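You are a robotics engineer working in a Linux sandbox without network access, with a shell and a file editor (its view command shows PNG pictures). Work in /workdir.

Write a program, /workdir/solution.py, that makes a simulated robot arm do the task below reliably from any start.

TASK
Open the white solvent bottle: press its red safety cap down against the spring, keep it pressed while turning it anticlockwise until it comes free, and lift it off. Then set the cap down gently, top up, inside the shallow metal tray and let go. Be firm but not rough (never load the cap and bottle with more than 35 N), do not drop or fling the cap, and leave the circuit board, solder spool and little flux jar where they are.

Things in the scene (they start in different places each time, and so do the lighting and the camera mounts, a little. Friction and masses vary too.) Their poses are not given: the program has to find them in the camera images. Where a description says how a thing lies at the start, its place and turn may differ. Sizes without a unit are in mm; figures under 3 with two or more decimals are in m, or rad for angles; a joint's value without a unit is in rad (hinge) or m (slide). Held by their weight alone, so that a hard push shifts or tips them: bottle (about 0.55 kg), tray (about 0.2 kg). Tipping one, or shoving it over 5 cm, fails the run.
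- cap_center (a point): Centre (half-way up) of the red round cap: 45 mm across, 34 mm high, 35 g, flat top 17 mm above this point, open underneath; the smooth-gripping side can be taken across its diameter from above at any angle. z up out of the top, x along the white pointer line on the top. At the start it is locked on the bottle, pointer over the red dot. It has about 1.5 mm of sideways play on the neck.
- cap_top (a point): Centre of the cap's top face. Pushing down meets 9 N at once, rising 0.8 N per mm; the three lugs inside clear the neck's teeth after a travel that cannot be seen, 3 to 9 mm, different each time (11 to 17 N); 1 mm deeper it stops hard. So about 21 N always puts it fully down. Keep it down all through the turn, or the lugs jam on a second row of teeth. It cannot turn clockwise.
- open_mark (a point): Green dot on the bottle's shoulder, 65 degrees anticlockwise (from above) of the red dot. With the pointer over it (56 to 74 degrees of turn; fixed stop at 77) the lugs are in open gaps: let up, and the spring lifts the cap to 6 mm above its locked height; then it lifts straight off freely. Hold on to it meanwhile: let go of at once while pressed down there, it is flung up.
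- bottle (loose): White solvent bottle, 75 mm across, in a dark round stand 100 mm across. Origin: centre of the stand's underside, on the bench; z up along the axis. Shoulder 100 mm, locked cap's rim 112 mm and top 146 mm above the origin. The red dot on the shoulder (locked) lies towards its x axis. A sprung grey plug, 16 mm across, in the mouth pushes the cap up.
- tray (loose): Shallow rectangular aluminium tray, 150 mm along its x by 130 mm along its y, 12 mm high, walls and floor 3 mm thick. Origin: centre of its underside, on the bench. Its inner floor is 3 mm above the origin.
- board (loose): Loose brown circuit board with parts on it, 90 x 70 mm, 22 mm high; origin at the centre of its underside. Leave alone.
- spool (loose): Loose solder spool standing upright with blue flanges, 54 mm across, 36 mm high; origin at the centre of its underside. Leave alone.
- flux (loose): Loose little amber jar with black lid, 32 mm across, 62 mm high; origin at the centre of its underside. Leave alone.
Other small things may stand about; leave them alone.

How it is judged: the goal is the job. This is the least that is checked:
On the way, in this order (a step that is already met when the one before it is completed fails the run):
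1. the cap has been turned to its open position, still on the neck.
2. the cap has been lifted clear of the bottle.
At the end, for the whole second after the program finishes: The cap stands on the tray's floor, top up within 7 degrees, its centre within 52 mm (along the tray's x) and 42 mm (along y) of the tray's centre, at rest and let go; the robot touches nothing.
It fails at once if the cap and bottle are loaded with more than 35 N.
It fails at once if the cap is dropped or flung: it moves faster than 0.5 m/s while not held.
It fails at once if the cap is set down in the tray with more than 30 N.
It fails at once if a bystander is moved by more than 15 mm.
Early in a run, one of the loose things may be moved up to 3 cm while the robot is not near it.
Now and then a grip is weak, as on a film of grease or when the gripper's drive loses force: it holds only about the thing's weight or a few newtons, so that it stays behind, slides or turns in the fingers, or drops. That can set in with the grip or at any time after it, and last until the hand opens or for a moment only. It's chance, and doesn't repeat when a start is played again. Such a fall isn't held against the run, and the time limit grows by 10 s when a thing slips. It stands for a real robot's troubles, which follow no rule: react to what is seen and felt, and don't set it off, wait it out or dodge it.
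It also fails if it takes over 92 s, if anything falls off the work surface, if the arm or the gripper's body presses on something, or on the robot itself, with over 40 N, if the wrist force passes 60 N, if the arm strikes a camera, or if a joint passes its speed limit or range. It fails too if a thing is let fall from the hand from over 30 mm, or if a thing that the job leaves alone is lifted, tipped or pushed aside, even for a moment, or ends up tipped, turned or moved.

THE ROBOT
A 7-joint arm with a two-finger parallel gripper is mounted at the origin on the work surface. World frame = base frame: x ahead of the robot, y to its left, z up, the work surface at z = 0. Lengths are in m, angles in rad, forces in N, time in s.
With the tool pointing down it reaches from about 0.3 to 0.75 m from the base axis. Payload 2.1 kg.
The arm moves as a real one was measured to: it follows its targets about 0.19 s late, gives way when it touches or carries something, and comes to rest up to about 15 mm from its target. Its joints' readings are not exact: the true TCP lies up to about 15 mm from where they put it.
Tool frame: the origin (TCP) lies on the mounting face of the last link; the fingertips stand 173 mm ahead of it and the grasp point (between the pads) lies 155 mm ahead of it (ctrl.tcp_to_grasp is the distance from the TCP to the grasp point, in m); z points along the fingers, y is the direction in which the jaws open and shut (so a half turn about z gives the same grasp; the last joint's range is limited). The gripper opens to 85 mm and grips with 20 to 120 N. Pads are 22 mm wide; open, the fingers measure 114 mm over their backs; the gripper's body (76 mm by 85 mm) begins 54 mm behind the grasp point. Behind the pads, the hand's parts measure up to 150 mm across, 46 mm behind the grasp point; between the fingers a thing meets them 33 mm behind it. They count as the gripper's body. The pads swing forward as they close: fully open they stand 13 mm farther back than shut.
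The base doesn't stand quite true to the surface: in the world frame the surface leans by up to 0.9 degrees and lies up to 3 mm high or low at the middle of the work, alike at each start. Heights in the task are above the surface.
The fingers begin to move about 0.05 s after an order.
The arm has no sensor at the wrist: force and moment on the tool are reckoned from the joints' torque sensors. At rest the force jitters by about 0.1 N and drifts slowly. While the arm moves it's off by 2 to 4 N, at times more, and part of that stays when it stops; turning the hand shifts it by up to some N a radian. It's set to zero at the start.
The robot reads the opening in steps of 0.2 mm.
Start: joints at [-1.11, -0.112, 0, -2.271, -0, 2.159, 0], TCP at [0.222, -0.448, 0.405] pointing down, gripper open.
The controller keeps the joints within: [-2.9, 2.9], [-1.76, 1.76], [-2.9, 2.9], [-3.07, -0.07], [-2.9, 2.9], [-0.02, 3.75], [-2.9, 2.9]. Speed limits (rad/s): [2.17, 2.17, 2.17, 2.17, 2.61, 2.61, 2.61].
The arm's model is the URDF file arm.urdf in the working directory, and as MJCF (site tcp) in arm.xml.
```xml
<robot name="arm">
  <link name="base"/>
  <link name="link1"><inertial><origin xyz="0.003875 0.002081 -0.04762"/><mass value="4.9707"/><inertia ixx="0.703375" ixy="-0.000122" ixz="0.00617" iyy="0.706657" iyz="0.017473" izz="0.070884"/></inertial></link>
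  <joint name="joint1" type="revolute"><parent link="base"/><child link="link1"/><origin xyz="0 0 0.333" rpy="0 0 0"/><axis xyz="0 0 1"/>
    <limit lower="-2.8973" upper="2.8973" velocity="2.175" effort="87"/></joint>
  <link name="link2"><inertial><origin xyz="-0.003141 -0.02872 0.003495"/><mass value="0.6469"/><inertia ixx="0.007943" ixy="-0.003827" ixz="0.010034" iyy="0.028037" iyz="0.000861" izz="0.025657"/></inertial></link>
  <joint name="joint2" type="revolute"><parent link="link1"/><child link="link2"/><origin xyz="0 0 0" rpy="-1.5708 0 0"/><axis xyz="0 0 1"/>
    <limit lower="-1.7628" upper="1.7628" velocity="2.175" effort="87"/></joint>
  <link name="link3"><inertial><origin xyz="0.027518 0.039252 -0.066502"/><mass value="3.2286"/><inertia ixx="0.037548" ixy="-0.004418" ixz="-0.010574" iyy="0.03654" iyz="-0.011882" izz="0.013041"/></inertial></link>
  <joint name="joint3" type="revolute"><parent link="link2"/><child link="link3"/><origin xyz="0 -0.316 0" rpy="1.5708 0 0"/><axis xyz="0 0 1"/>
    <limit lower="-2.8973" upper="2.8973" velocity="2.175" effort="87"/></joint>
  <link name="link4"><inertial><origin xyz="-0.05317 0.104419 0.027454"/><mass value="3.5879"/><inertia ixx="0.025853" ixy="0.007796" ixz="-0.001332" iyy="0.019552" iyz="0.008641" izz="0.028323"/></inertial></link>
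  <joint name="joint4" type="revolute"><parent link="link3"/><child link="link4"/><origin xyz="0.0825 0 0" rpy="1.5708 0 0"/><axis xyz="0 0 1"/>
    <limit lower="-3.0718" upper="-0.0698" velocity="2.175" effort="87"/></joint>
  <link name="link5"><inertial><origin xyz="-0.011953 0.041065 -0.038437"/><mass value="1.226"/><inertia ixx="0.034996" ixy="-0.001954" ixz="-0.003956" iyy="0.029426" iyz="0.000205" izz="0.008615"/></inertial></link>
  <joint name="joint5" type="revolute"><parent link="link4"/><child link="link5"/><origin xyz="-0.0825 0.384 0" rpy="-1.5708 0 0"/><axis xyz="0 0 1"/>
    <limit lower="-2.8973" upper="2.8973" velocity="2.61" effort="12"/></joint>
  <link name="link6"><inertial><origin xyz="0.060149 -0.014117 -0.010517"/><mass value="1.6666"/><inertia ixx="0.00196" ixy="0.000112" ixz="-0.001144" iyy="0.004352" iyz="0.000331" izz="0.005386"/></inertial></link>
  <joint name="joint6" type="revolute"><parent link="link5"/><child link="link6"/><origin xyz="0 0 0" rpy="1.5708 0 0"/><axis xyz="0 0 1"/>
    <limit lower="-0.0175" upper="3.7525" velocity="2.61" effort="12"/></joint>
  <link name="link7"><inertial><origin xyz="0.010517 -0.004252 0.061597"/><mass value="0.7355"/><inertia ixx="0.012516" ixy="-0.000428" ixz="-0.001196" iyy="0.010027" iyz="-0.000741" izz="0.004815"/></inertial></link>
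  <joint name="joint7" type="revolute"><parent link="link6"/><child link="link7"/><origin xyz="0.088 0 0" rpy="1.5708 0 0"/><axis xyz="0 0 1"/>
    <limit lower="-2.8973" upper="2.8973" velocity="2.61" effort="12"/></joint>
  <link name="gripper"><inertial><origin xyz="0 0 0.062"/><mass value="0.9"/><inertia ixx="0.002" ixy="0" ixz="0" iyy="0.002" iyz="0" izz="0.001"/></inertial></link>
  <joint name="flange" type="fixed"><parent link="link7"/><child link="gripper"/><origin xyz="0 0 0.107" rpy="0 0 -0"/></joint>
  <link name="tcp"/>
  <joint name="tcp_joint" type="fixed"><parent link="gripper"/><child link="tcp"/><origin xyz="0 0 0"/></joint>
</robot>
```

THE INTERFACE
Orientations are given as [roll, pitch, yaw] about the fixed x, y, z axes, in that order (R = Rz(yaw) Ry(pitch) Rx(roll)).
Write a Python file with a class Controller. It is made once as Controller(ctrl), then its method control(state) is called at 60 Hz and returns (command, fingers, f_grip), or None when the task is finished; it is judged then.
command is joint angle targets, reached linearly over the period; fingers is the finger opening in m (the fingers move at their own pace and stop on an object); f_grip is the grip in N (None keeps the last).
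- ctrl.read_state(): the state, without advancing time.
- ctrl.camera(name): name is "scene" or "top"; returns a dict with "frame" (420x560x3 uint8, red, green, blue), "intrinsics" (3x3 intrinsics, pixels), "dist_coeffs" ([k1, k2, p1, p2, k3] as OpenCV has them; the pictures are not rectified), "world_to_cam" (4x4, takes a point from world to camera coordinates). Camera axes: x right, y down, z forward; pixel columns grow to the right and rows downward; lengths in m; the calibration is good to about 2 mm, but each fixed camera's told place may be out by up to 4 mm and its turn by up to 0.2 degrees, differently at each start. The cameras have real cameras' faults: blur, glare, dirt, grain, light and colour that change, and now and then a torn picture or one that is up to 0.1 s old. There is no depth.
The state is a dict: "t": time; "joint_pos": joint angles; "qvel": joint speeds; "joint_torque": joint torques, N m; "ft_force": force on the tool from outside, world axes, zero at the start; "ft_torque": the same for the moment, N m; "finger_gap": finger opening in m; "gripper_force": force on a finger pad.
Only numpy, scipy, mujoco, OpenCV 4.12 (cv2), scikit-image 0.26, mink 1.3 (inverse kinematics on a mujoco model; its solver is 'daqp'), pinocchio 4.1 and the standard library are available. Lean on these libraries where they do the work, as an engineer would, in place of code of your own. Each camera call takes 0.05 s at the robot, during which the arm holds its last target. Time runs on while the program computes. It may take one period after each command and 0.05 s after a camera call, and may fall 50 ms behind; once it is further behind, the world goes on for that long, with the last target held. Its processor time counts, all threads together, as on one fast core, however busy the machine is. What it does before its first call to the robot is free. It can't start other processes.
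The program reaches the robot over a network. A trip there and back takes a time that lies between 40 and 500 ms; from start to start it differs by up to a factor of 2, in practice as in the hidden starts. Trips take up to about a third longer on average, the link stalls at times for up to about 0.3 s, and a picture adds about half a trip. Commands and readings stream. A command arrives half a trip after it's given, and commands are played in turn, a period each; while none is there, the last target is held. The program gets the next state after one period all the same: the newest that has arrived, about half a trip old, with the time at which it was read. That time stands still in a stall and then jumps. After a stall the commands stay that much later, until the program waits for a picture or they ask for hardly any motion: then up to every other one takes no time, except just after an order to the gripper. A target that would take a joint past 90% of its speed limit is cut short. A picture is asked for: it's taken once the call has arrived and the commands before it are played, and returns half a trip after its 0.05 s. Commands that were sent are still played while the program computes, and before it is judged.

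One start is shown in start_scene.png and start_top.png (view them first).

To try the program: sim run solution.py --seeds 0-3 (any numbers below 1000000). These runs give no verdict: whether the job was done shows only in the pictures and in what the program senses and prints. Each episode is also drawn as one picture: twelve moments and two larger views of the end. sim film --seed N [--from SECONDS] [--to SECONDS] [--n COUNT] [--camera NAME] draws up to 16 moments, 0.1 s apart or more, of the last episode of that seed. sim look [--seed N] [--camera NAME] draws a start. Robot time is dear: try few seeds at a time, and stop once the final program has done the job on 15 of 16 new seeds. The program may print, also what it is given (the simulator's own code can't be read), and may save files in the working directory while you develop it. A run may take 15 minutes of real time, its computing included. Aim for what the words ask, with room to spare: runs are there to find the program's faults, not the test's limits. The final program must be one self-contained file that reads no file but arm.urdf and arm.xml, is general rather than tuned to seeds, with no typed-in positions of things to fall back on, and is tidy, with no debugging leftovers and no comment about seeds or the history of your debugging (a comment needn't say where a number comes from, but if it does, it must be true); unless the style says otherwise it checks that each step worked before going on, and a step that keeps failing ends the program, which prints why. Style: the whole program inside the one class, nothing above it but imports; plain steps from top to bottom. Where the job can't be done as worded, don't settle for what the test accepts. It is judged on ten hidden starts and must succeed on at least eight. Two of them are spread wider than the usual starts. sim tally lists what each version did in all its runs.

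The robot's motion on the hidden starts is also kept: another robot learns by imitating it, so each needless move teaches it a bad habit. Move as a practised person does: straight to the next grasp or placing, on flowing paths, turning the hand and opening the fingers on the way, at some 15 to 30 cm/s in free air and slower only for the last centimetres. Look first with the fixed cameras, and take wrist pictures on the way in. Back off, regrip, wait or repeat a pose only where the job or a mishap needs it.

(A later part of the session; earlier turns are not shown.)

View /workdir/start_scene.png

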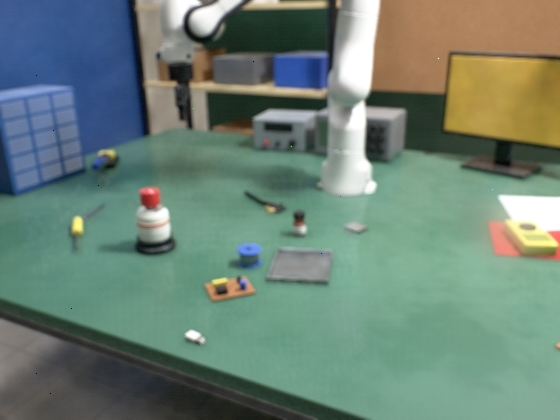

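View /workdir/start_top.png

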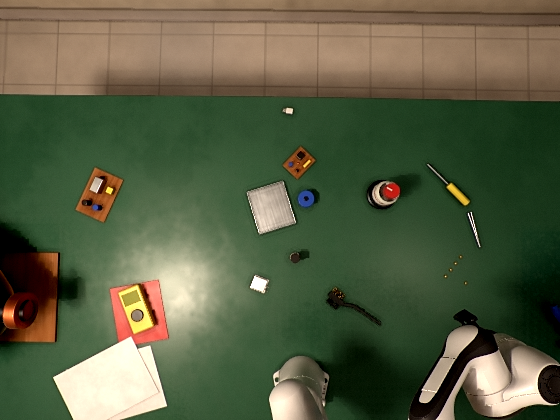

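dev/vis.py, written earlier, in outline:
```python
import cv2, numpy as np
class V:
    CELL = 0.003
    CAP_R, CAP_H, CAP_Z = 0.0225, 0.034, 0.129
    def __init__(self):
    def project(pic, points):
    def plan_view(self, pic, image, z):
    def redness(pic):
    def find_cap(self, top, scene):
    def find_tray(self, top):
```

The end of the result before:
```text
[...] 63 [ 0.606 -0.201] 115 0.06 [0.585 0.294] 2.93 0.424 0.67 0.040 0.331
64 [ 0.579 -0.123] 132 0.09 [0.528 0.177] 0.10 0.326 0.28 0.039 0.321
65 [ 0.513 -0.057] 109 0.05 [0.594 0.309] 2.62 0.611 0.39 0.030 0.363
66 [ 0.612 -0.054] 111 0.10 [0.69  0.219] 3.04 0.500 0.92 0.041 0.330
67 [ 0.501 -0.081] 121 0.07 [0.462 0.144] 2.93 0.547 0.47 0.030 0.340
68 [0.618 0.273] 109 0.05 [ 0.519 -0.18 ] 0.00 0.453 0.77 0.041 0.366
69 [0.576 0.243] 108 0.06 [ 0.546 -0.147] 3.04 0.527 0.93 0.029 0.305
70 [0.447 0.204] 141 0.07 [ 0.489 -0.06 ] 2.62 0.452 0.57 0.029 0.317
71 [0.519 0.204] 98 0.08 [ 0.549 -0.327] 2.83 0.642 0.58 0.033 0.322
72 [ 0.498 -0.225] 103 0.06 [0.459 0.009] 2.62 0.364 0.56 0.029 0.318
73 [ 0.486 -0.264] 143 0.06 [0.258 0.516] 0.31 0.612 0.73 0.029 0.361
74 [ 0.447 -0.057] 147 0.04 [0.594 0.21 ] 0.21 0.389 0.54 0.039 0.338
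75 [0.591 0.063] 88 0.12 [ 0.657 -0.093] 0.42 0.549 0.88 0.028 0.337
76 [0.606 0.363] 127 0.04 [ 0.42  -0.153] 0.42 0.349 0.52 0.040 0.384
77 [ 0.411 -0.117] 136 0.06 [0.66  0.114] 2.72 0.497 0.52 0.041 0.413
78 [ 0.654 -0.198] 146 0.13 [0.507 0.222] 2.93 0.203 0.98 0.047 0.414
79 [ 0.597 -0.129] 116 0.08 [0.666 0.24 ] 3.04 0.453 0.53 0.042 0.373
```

```bash
cd /workdir; cat > dev/explore.py <<'E'
import numpy as np, pickle, time, mujoco, mink, sys
from scipy.spatial.transform import Rotation
sys.path.insert(0,'/workdir/dev')
from vis import V
class Controller(V):
    def __init__(s,ctrl):
        V.__init__(s)
        s.c=ctrl; s.m=mujoco.MjModel.from_xml_path('arm.xml'); s.cfg=mink.Configuration(s.m); s.fk=mink.Configuration(s.m)
        s.task=mink.FrameTask('tcp','site',1.0,1.0); s.post=mink.PostureTask(s.m,cost=[0,0,0.02,0,0,0,0])
        s.log=[]; s.pics=[]; s.gen=s.run(); s.gap=0.085
    def control(s,st):
        s.st=st
        r=next(s.gen,None)
        if r is None: pickle.dump((s.log,s.pics),open(f'/workdir/dev/ex_{int(time.time()*1000)}.pkl','wb'))
        return r
    def pose(s,q):
        s.fk.update(q); T=s.fk.get_transform_frame_to_world('tcp','site').as_matrix()
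        return np.r_[T[:3,3]+0.155*T[:3,2],np.arctan2(T[1,0],T[0,0])]
    def step(s,p):
        R=Rotation.from_euler('xyz',[np.pi,0,p[3]]).as_matrix()
        s.task.set_target(mink.SE3.from_rotation_and_translation(mink.SO3.from_matrix(R),p[:3]+[0,0,.155]))
        for _ in range(2): s.cfg.integrate_inplace(mink.solve_ik(s.cfg,[s.task,s.post],1.0,'daqp',damping=1e-6,limits=[]),1.0)
        s.p=p; s.log.append(dict(s.st,ref=p.copy(),cmd=s.cfg.q.copy(),pose=s.pose(s.st['joint_pos']),gapcmd=s.gap))
        return s.cfg.q.copy(),s.gap,20
    def move(s,p,T):
        p0=s.p.copy(); n=int(T*60)
        for i in range(1,n+1):
            u=i/n; yield s.step(p0+(p-p0)*u**3*(10-15*u+6*u*u))
    def snap(s):
        P={n:s.c.camera(n) for n in('top','scene')}; s.pics.append((P,s.c.read_state())); return P
    def run(s):
        q=s.st['joint_pos']; s.cfg.update(q); s.post.set_target(np.zeros(7)); s.p=s.pose(q)
        P=s.snap(); c=s.find_cap(P['top'],P['scene'])[0]
        cam=np.linalg.inv(P['scene']['world_to_cam'])[:3,3]; a=np.arctan2(*(cam[:2]-c)[::-1])
        print(c,a)
        h=np.r_[c,0.2,a-np.pi/2]
        yield from s.move(h,2.5); yield from s.move(h,1.0); s.snap()
        h=h+[0,0,0,np.pi/2]
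        yield from s.move(h,1.3); yield from s.move(h,.7); s.snap()
        for d in np.eye(4)[:3]:
            yield from s.move(h+.015*d,1.0); yield from s.move(h,1.0)
        s.gap=0.045
        yield from s.move(h,1.0); s.snap()
E
sim run dev/explore.py --seeds 0-2
cat > dev/p1.py <<'E'
import pickle,glob,numpy as np,cv2,sys
sys.path.insert(0,'dev'); from vis import V
rows=[]
for f in sorted(glob.glob('dev/ex_*.pkl')):
    log,pics=pickle.load(open(f,'rb')); row=[]
    h=log[200]['pose']; print(f,h, (log[205]['pose']-log[205]['ref']).round(4),(log[205]['joint_pos']-log[205]['cmd']).round(4))
    for n,k in (('scene',1),('scene',2),('scene',3),('top',1)):
        P=pics[k][0][n]; u,v=V.project(P,h[:3]+[0,0,.03]).astype(int)
        im=cv2.resize(cv2.getRectSubPix(P['frame'][...,::-1].copy(),(101,131),(float(u),float(v))),None,fx=4,fy=4,interpolation=cv2.INTER_CUBIC)
        for dz in (0,.155):
            w=(V.project(P,h[:3]+[0,0,dz])-[u-50,v-65]+.5)*4; cv2.circle(im,tuple(w.astype(int).tolist()),2,(0,255,255),-1)
        row.append(im)
    rows.append(np.hstack(row))
cv2.imwrite('dev/v.png',np.vstack(rows))
E
python dev/p1.py; python -c "import matplotlib; print(matplotlib.__version__)"
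```

View /workdir/dev/v.png

```text
seed 0: ran (14.75 s)
  peaks (forces smoothed over 0.04 s; joint_speed as a share of its limit): {'wrist_N': 1.07, 'joint_speed': 0.8}
  printed:
    [0.543 0.075] 0.4872914047093813
seed 1: ran (15.06 s)
  peaks (forces smoothed over 0.04 s; joint_speed as a share of its limit): {'wrist_N': 0.61, 'joint_speed': 0.8}
  printed:
    [ 0.528 -0.27 ] 0.7031028545500897
seed 2: ran (15.28 s)
  peaks (forces smoothed over 0.04 s; joint_speed as a share of its limit): {'wrist_N': 1.32, 'joint_speed': 0.79}
  printed:
    [0.621 0.204] 0.40431876252247306
seed 0 drawn, picture: /workdir/pics/film_5_0.png
seed 1 drawn, picture: /workdir/pics/film_5_1.png
seed 2 drawn, picture: /workdir/pics/film_5_2.png
3 run
dev/ex_1799216778719.pkl [ 0.52329366 -0.26896956  0.19652856 -0.85882379] [-0.0047  0.001  -0.0035  0.0089] [-0.0023 -0.0063  0.0002 -0.0177 -0.      0.0078 -0.0109]
dev/ex_1799216778933.pkl [ 0.6191692   0.20320893  0.19507252 -1.15655462] [-0.0018 -0.0008 -0.0049  0.0099] [-0.0082 -0.0059  0.0078 -0.0244 -0.      0.0263 -0.0108]
dev/ex_1799216779296.pkl [ 0.53946239  0.07361468  0.19556657 -1.07402615] [-0.0035 -0.0014 -0.0044  0.0096] [-0.0076 -0.0026  0.0059 -0.0156  0.      0.011  -0.0113]
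Traceback (most recent call last):
  File "<string>", line 1, in <module>
    import matplotlib; print(matplotlib.__version__)
    ^^^^^^^^^^^^^^^^^
ModuleNotFoundError: No module named 'matplotlib'
```

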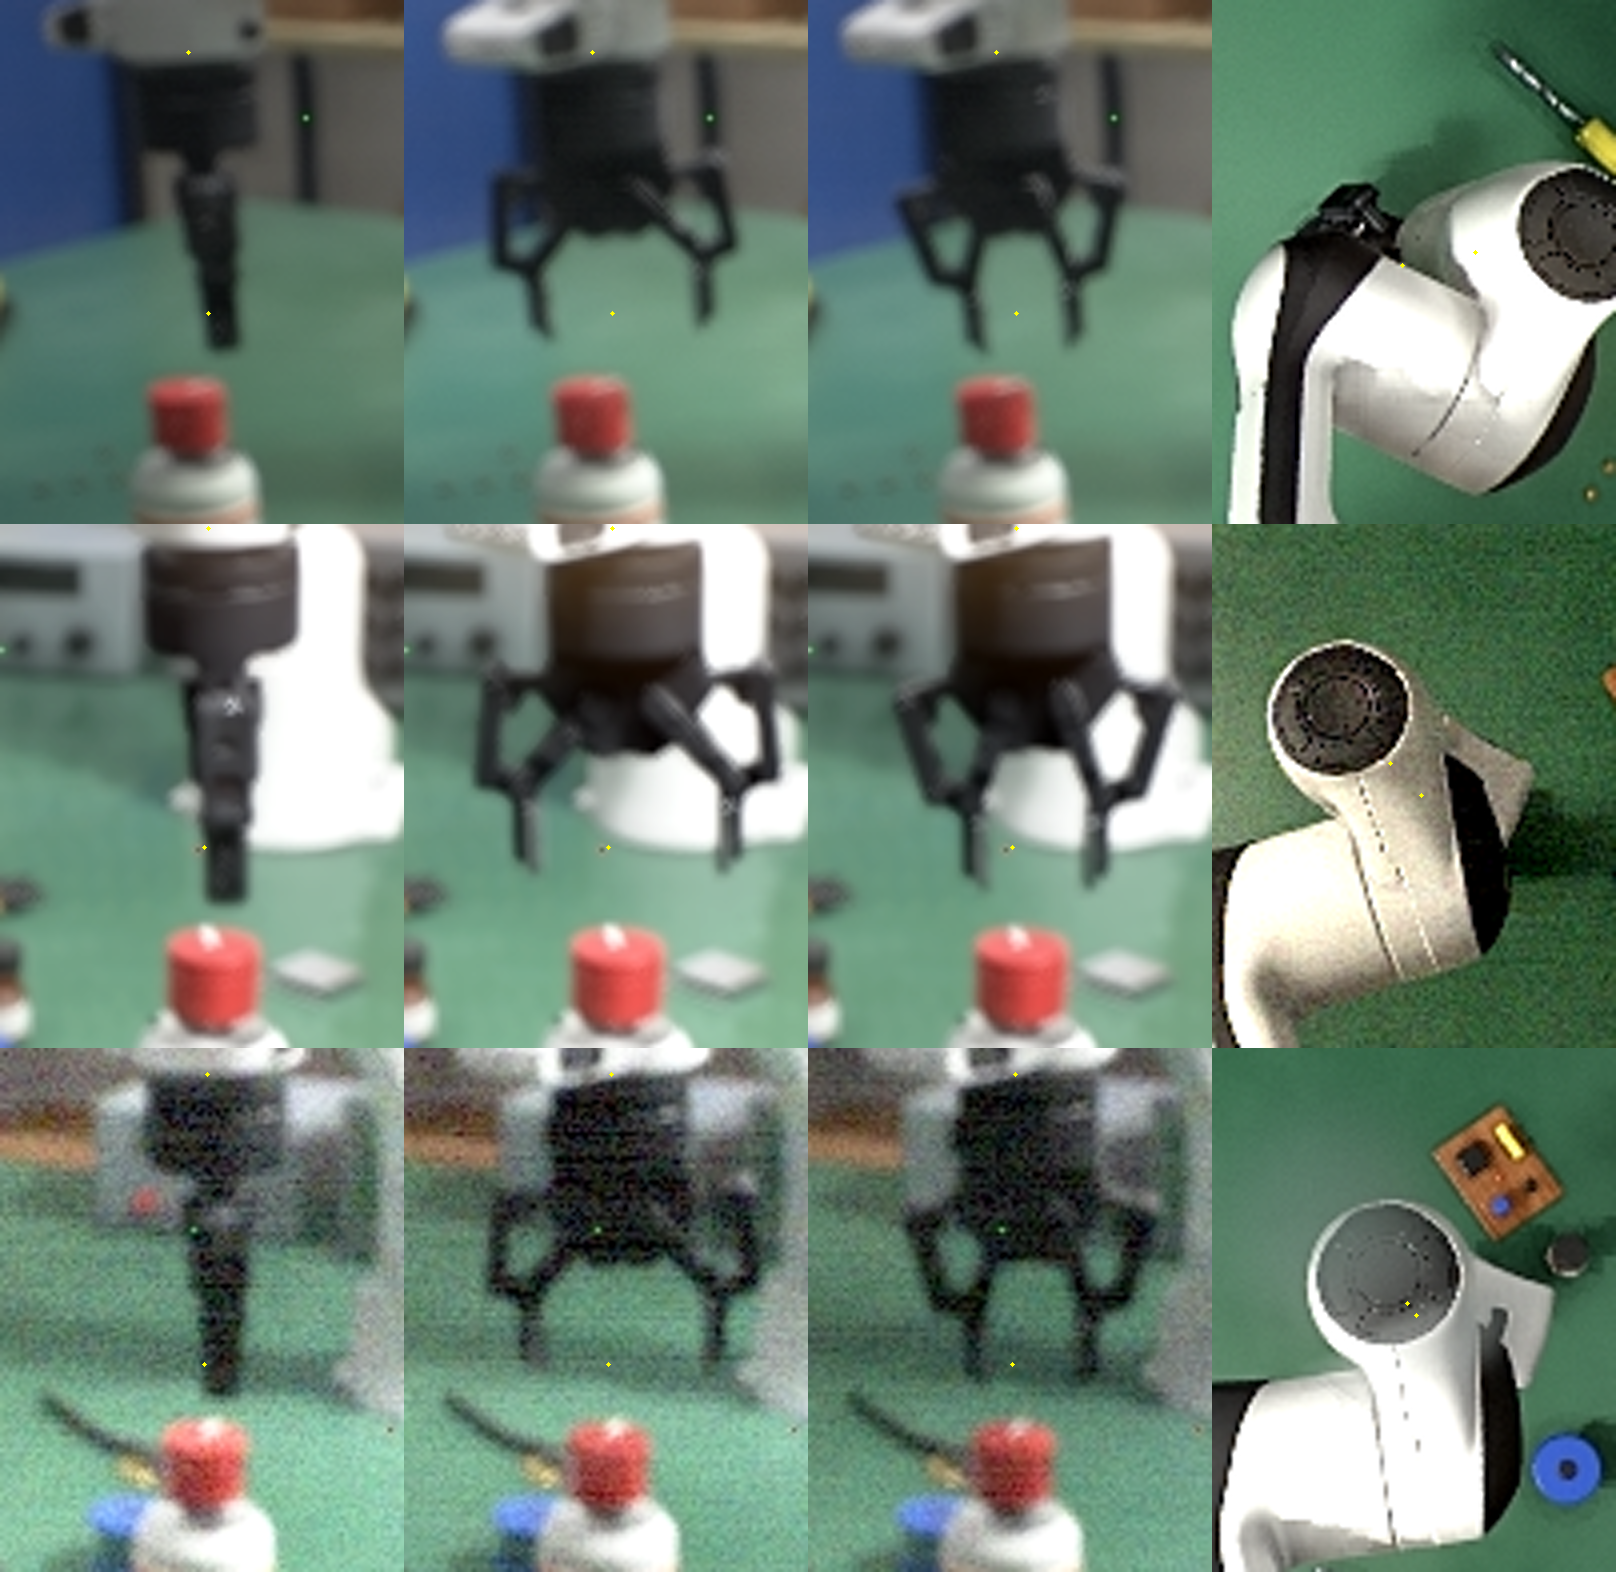

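```bash
cd /workdir; cat > dev/plot.py <<'E'
import cv2,numpy as np
COL=[(0,0,220),(0,150,0),(220,0,0),(0,160,200),(200,0,200),(160,160,0),(0,0,0)]
def plot(t,panels,path=None,W=1500,H=190,marks=()):
    ims=[]
    for name,Y in panels:
        Y=np.asarray(Y,float).reshape(len(t),-1); im=np.full((H,W,3),255,np.uint8)
        lo,hi=np.nanmin(Y),np.nanmax(Y); hi+=1e-6
        X=lambda t_:60+(t_-t[0])/(t[-1]-t[0])*(W-70); Z=lambda y:H-15-(y-lo)/(hi-lo)*(H-30)
        st=10**np.floor(np.log10((hi-lo)/3)); st*= 5 if (hi-lo)/st>20 else 2 if (hi-lo)/st>9 else 1
        for y in np.arange(np.ceil(lo/st),hi/st)*st:
            cv2.line(im,(60,int(Z(y))),(W,int(Z(y))),(225,)*3); cv2.putText(im,'%.3g'%y,(2,int(Z(y))+4),0,.4,(0,0,0))
        for x in np.arange(np.ceil(t[0]),t[-1]):
            cv2.line(im,(int(X(x)),0),(int(X(x)),H),(225,)*3); cv2.putText(im,'%d'%x,(int(X(x)),H-2),0,.4,(0,0,0))
        for k,y in enumerate(Y.T): cv2.polylines(im,[np.c_[X(t)*16,Z(np.nan_to_num(y))*16].astype(np.int32)],False,COL[k%7],1,cv2.LINE_AA,4)
        cv2.putText(im,name,(70,12),0,.5,(0,0,0)); ims.append(im)
    for k,(x,s) in enumerate(marks):
        if t[0]<=x<=t[-1]: cv2.putText(ims[0],'|'+s,(int(X(x))-2,30+12*(k%4)),0,.4,(90,0,90))
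    im=np.vstack(ims)
    if path: cv2.imwrite(path,im)
    return im
E
cat > dev/p2.py <<'E'
import pickle,glob,numpy as np,sys
sys.path.insert(0,'dev'); from plot import plot
log,pics=pickle.load(open(sorted(glob.glob('dev/ex_*.pkl'))[1],'rb'))
L={k:np.array([l[k] for l in log]) for k in log[0]}
h=L['ref'][209]
plot(L['t'],[('pos',np.clip(np.c_[L['ref'][:,:3]-h[:3],L['pose'][:,:3]-h[:3]]*1000,-20,30)),('qerr',np.clip(L['joint_pos']-L['cmd'],-.05,.05)),('F',L['ft_force']),('M',L['ft_torque']),('gap',np.c_[L['finger_gap'],L['gapcmd']]),('tau',L['joint_torque']-L['joint_torque'][209])],'dev/v.png',H=230)
# lag model per joint
A=[pickle.load(open(f,'rb'))[0] for f in sorted(glob.glob('dev/ex_*.pkl'))]
for j in range(7):
  for log in A:
    e=np.array([l['cmd'][j]-l['joint_pos'][j] for l in log]);v=np.array([l['qvel'][j] for l in log]); m=abs(v)>.015
    if m.sum()>10: print(j,np.linalg.lstsq(np.c_[v,np.sign(v),np.ones(len(v))][m],e[m],rcond=None)[0].round(4),end=' ')
  print()
E
python dev/p2.py
```

View /workdir/dev/v.png

```text
0 [ 2.88e-01  3.00e-03 -2.00e-04] 0 [0.2748 0.0085 0.0064] 0 [0.2688 0.0093 0.0061] 
1 [ 0.3399  0.0131 -0.0081] 1 [ 0.291   0.0216 -0.0017] 1 [ 0.2877  0.0186 -0.0077] 
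2 [-0.082   0.0006 -0.0029] 2 [ 0.1129 -0.0024 -0.0022] 
3 [0.3284 0.015  0.0007] 3 [0.2951 0.0266 0.0082] 3 [0.2849 0.0205 0.001 ] 

5 [ 0.238   0.0186 -0.0081] 5 [ 0.2239  0.0237 -0.0069] 5 [ 0.1405  0.0277 -0.0004] 
6 [ 0.2605  0.0294 -0.014 ] 6 [ 0.2777  0.0862 -0.0651] 6 [ 0.2517  0.0338 -0.0016]
```

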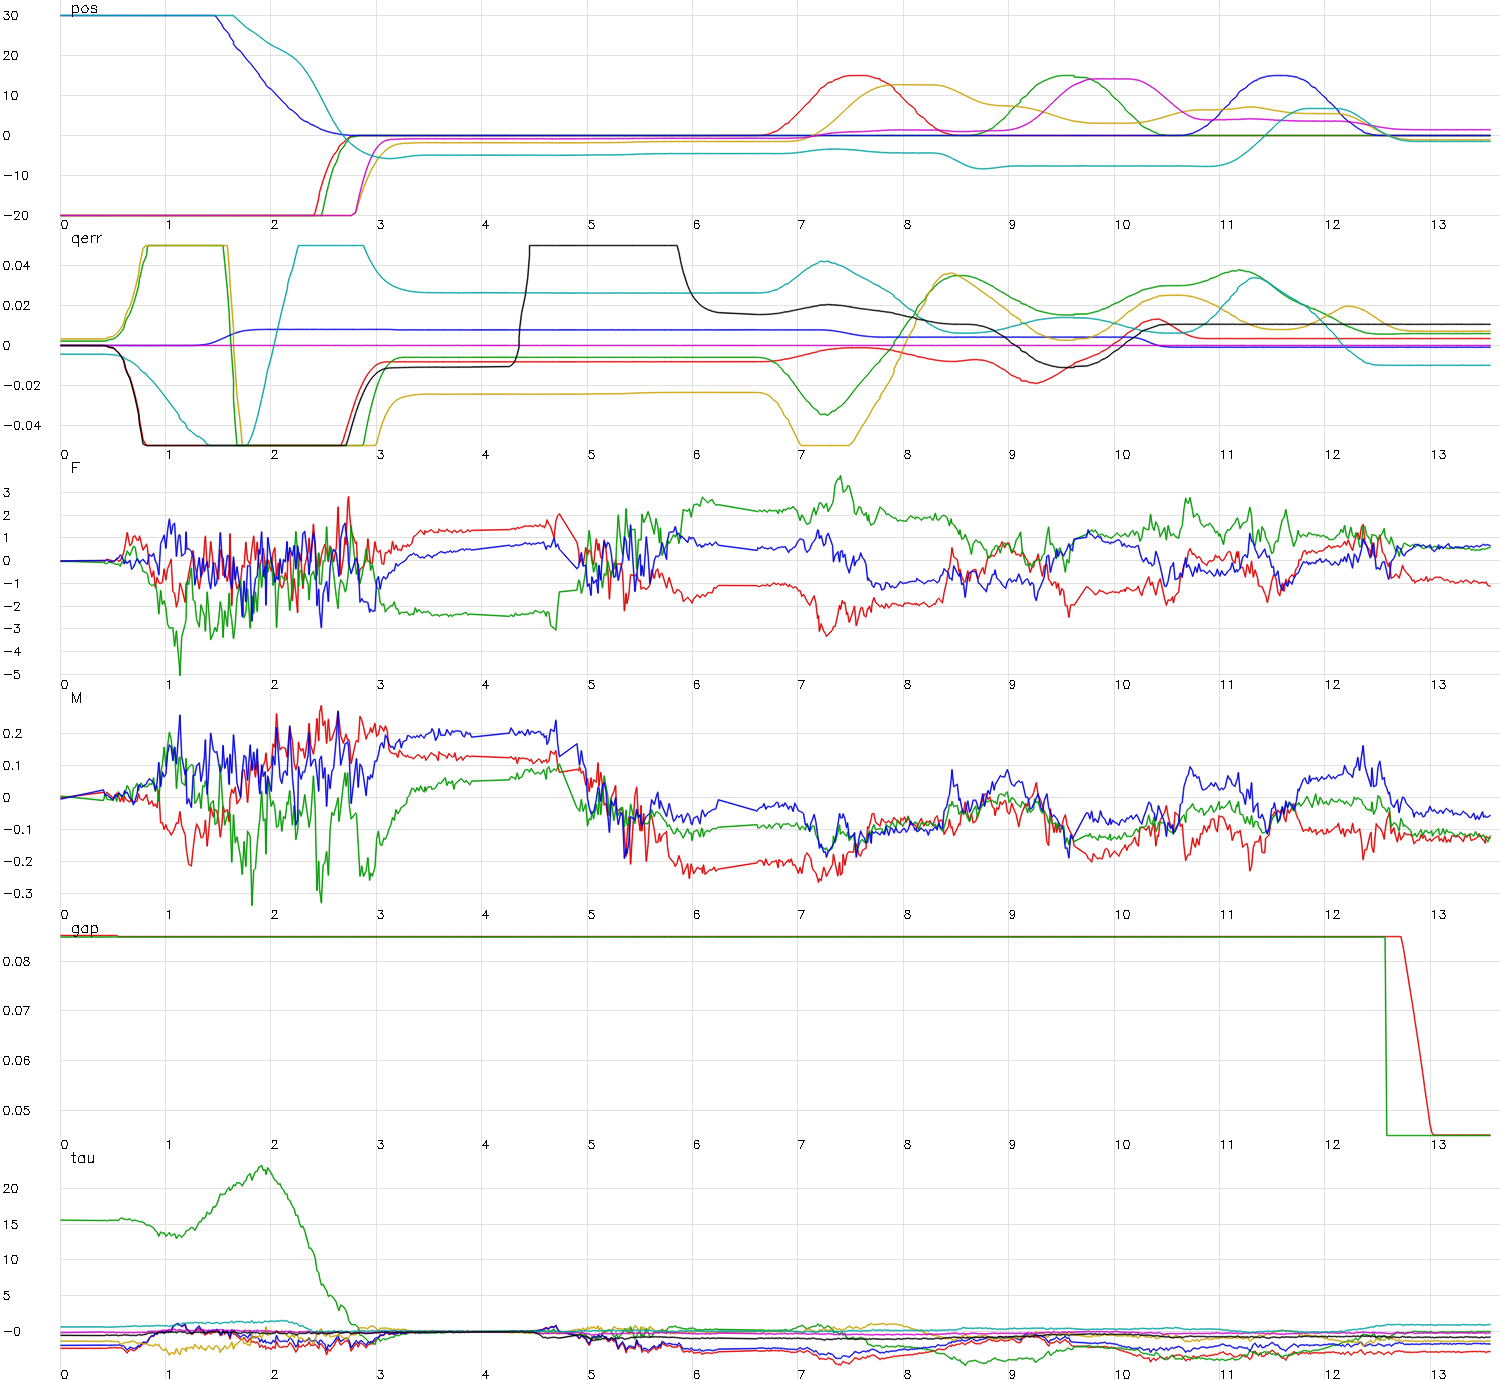

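```bash
cd /workdir; cat > dev/ident.py <<'E'
import pickle,glob,numpy as np,sys,mujoco
from scipy.optimize import least_squares
from scipy.signal import savgol_filter
sys.path.insert(0,'dev'); from plot import plot
np.set_printoptions(precision=3,suppress=True,linewidth=160)
m=mujoco.MjModel.from_xml_path('arm.xml'); d=mujoco.MjData(m)
log,pics=pickle.load(open(sorted(glob.glob('dev/ex_*.pkl'))[1],'rb'))
L={k:np.array([l[k] for l in log]) for k in log[0]}
print(np.diff(L['t'])[:60], np.percentile(np.diff(L['t']),[5,50,95,100]))
Kq=np.array([40,30,50,25,35,25,10.]);Kx=np.array([400,400,400,15,15,15.])
out=[];G=[];v=L['qvel']
for i,q in enumerate(L['joint_pos']):
    d.qpos[:]=q; mujoco.mj_forward(m,d); J=np.zeros((6,7)); mujoco.mj_jacSite(m,d,J[:3],J[3:],0)
    K=np.diag(Kq)+J.T@np.diag(Kx)@J
    D=np.diag([4,6,5,5,3,2,1.])+J.T@np.diag([37,37,37,2,2,2.])@J
    out.append(K@(L['cmd'][max(i-7,0)]-q)-D@v[i]); G.append(L['joint_torque'][i]-d.qfrc_bias)
out=np.array(out);G=np.array(G)
print(np.linalg.inv(J@np.linalg.inv(K)@J.T))
plot(L['t'],[('j%d'%(j+1),np.clip(np.c_[out[:,j],G[:,j],v[:,j]*20],-4,4)) for j in range(7)],'dev/v.png',H=200)
E
python dev/ident.py
```

View /workdir/dev/v.png

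```text
[0.408 0.017 0.017 0.    0.017 0.042 0.017 0.017 0.017 0.017 0.017 0.017 0.008 0.008 0.017 0.025 0.017 0.017 0.017 0.017 0.017 0.008 0.017 0.017 0.033 0.008
 0.017 0.025 0.017 0.017 0.017 0.017 0.017 0.017 0.017 0.017 0.017 0.017 0.017 0.017 0.017 0.017 0.017 0.008 0.008 0.017 0.033 0.008 0.008 0.017 0.025 0.017
 0.017 0.017 0.025 0.017 0.017 0.017 0.008 0.017] [0.    0.017 0.025 0.408]
[[1199.68   235.681  104.049  -35.659  132.668    5.171]
 [ 235.681  566.561   34.544  -36.523   35.8    -15.71 ]
 [ 104.049   34.544  575.567  -25.293   76.2     -0.027]
 [ -35.659  -36.523  -25.293   65.217   -2.084    5.691]
 [ 132.668   35.8     76.2     -2.084   70.854    1.871]
 [   5.171  -15.71    -0.027    5.691    1.871   24.805]]
```

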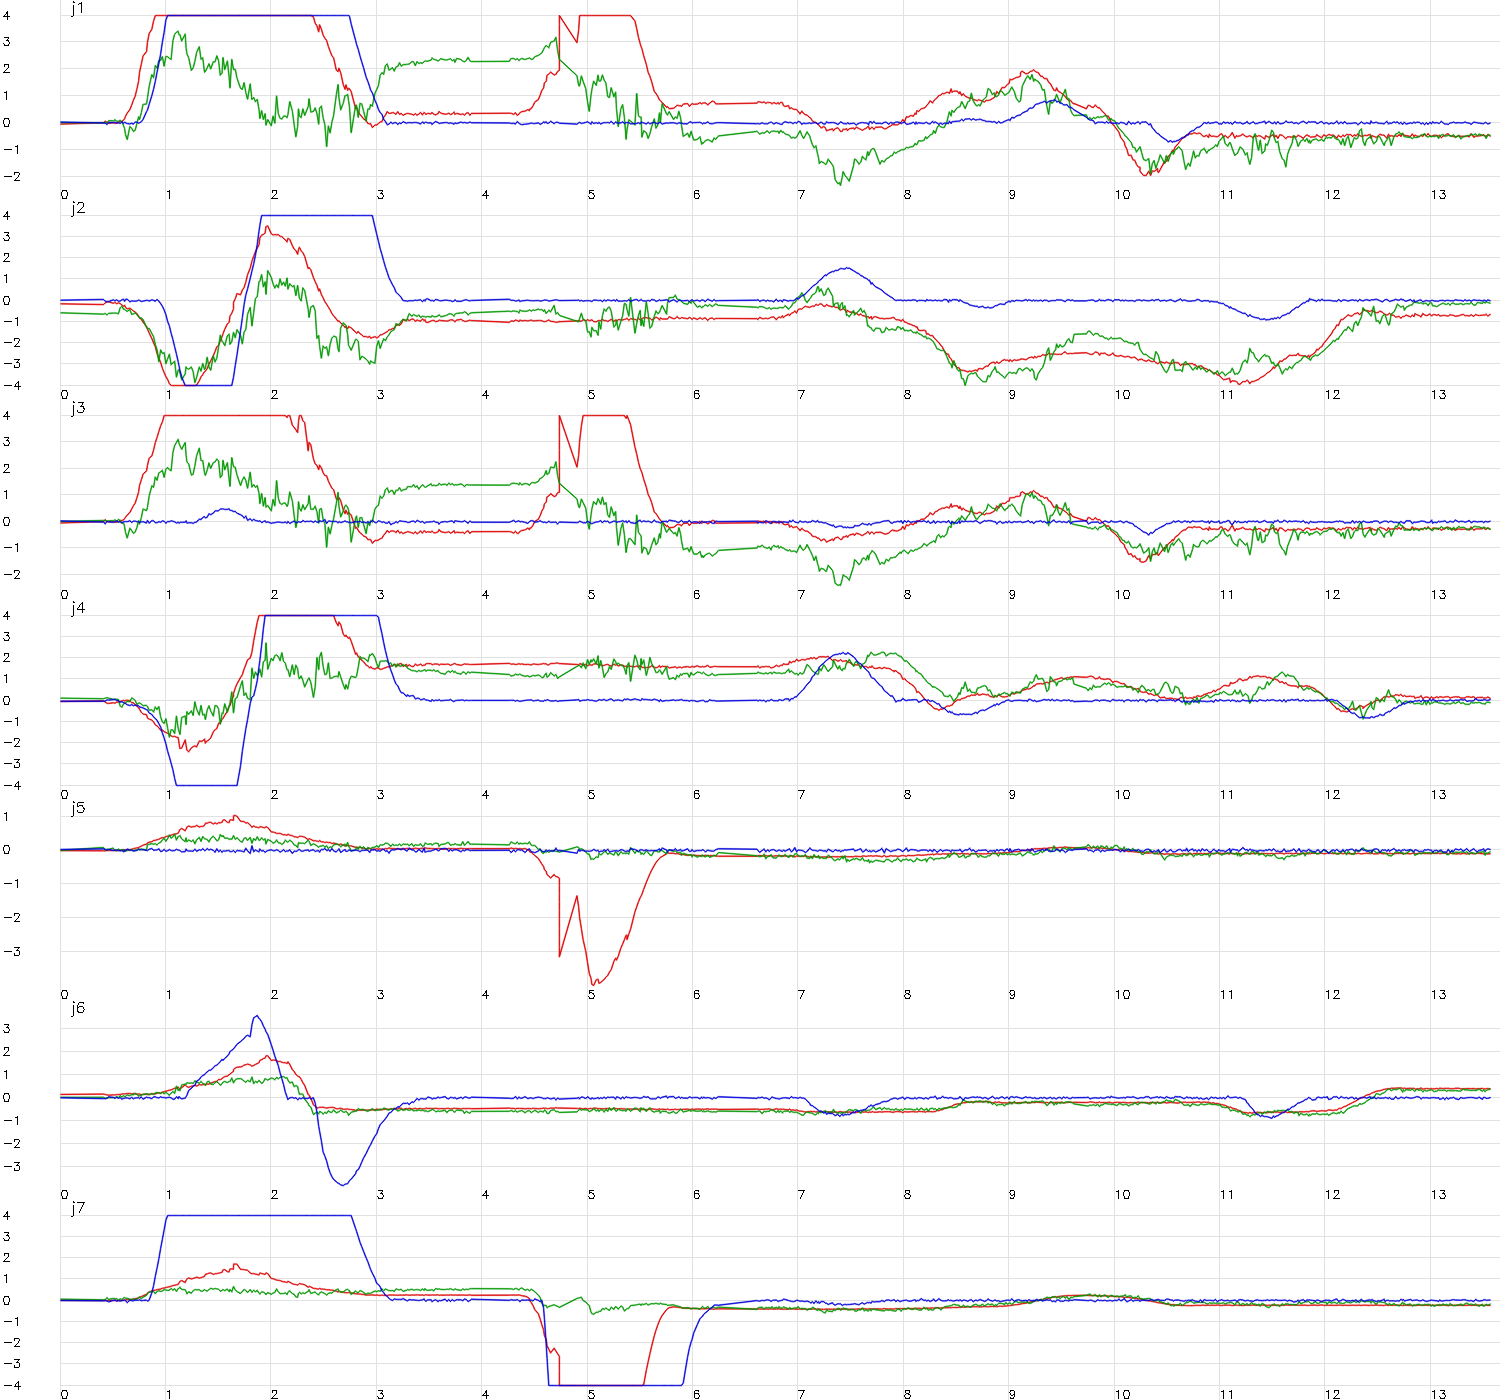

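```bash
cd /workdir; cat > dev/ident.py <<'E'
import pickle,glob,numpy as np,sys,mujoco
sys.path.insert(0,'dev'); from plot import plot
np.set_printoptions(precision=3,suppress=True,linewidth=160)
m=mujoco.MjModel.from_xml_path('arm.xml'); d=mujoco.MjData(m)
for f in sorted(glob.glob('dev/ex_*.pkl')):
  log,pics=pickle.load(open(f,'rb'))
  L={k:np.array([l[k] for l in log]) for k in log[0]}
  v=L['qvel'];Js=[];G=[]
  for i,q in enumerate(L['joint_pos']):
    d.qpos[:]=q; mujoco.mj_forward(m,d); J=np.zeros((6,7)); mujoco.mj_jacSite(m,d,J[:3],J[3:],0)
    Js.append(J); G.append(L['joint_torque'][i]-d.qfrc_bias+J.T@np.r_[L['ft_force'][i],L['ft_torque'][i]])
  G=np.array(G); best=None; N=len(G)
  for dl in range(2,14):
    A=[]
    for i in range(N):
      e=L['cmd'][max(i-dl,0)]-L['joint_pos'][i];J=Js[i]
      A.append(np.c_[np.diag(e),J[:3].T@J[:3]@e,J[3:].T@J[3:]@e,-np.diag(v[i]),-J[:3].T@J[:3]@v[i],-J[3:].T@J[3:]@v[i],np.eye(7)])
    A=np.array(A); w=np.ones((N,7))
    for it in range(8):
      x=np.linalg.lstsq((A*w[...,None]).reshape(N*7,-1),(G*w).ravel(),rcond=None)[0]; r=A@x-G; w=1/np.sqrt(1+(r/.05)**2)
    s=np.abs(r).mean()
    if best is None or s<best[0]: best=(s,dl,x,A@x)
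  print(best[:2],best[2][:9],best[2][9:18],best[2][18:])
  for j in range(7):
    print(j,[np.median(G[(s*v[:,j]>.01)&(s*v[:,j]<.15),j]).round(2) for s in(1,-1)],end='')
  print()
plot(L['t'],[('j%d'%(j+1),np.clip(np.c_[best[3][:,j],G[:,j],v[:,j]*20],-4,4)) for j in range(7)],'dev/v.png',H=200)
E
python dev/ident.py 2>/dev/null | sed 's/np.float64//g'
```

View /workdir/dev/v.png

```text
((0.07324068503065156), 11) [  41.349   30.781   14.037   25.515 -108.532   24.846   10.99   390.202   13.644] [  6.268   7.102 -10.845   5.607  -1.378   2.65    1.122  37.607   1.649] [ 0.324 -0.145  0.296 -0.113 -0.058 -0.004  0.065]
0 [(0.85), (-0.68)]1 [(-0.62), (-2.88)]2 [(nan), (nan)]3 [(1.46), (-0.0)]4 [(nan), (nan)]5 [(0.79), (-0.58)]6 [(0.33), (-0.32)]
((0.12657357331831787), 12) [ 41.906  36.955  36.499  25.202 168.109  28.986  -2.407 325.849   4.275] [ 4.95   6.954  6.917  4.634 -2.244  1.76  -0.628 27.46   1.016] [ 0.541 -0.1    0.434  0.041 -0.093  0.008 -0.162]
0 [(1.3), (-0.11)]1 [(-0.65), (-3.0)]2 [(1.13), (-0.11)]3 [(1.5), (0.03)]4 [(nan), (nan)]5 [(0.87), (-0.65)]6 [(0.32), (-0.31)]
((0.09016025428056956), 11) [  50.418   36.65    23.443   30.097 -119.12    24.565    9.695  306.648   14.495] [ 6.37   7.182  9.922  5.753 -1.485  1.648  1.037 27.379  1.494] [ 0.318 -0.171  0.237  0.08  -0.059 -0.004  0.06 ]
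0 [(1.15), (-0.26)]1 [(-0.52), (-2.65)]2 [(1.05), (-0.28)]3 [(1.39), (-0.06)]4 [(nan), (nan)]5 [(0.87), (-0.65)]6 [(0.32), (-0.32)]
```

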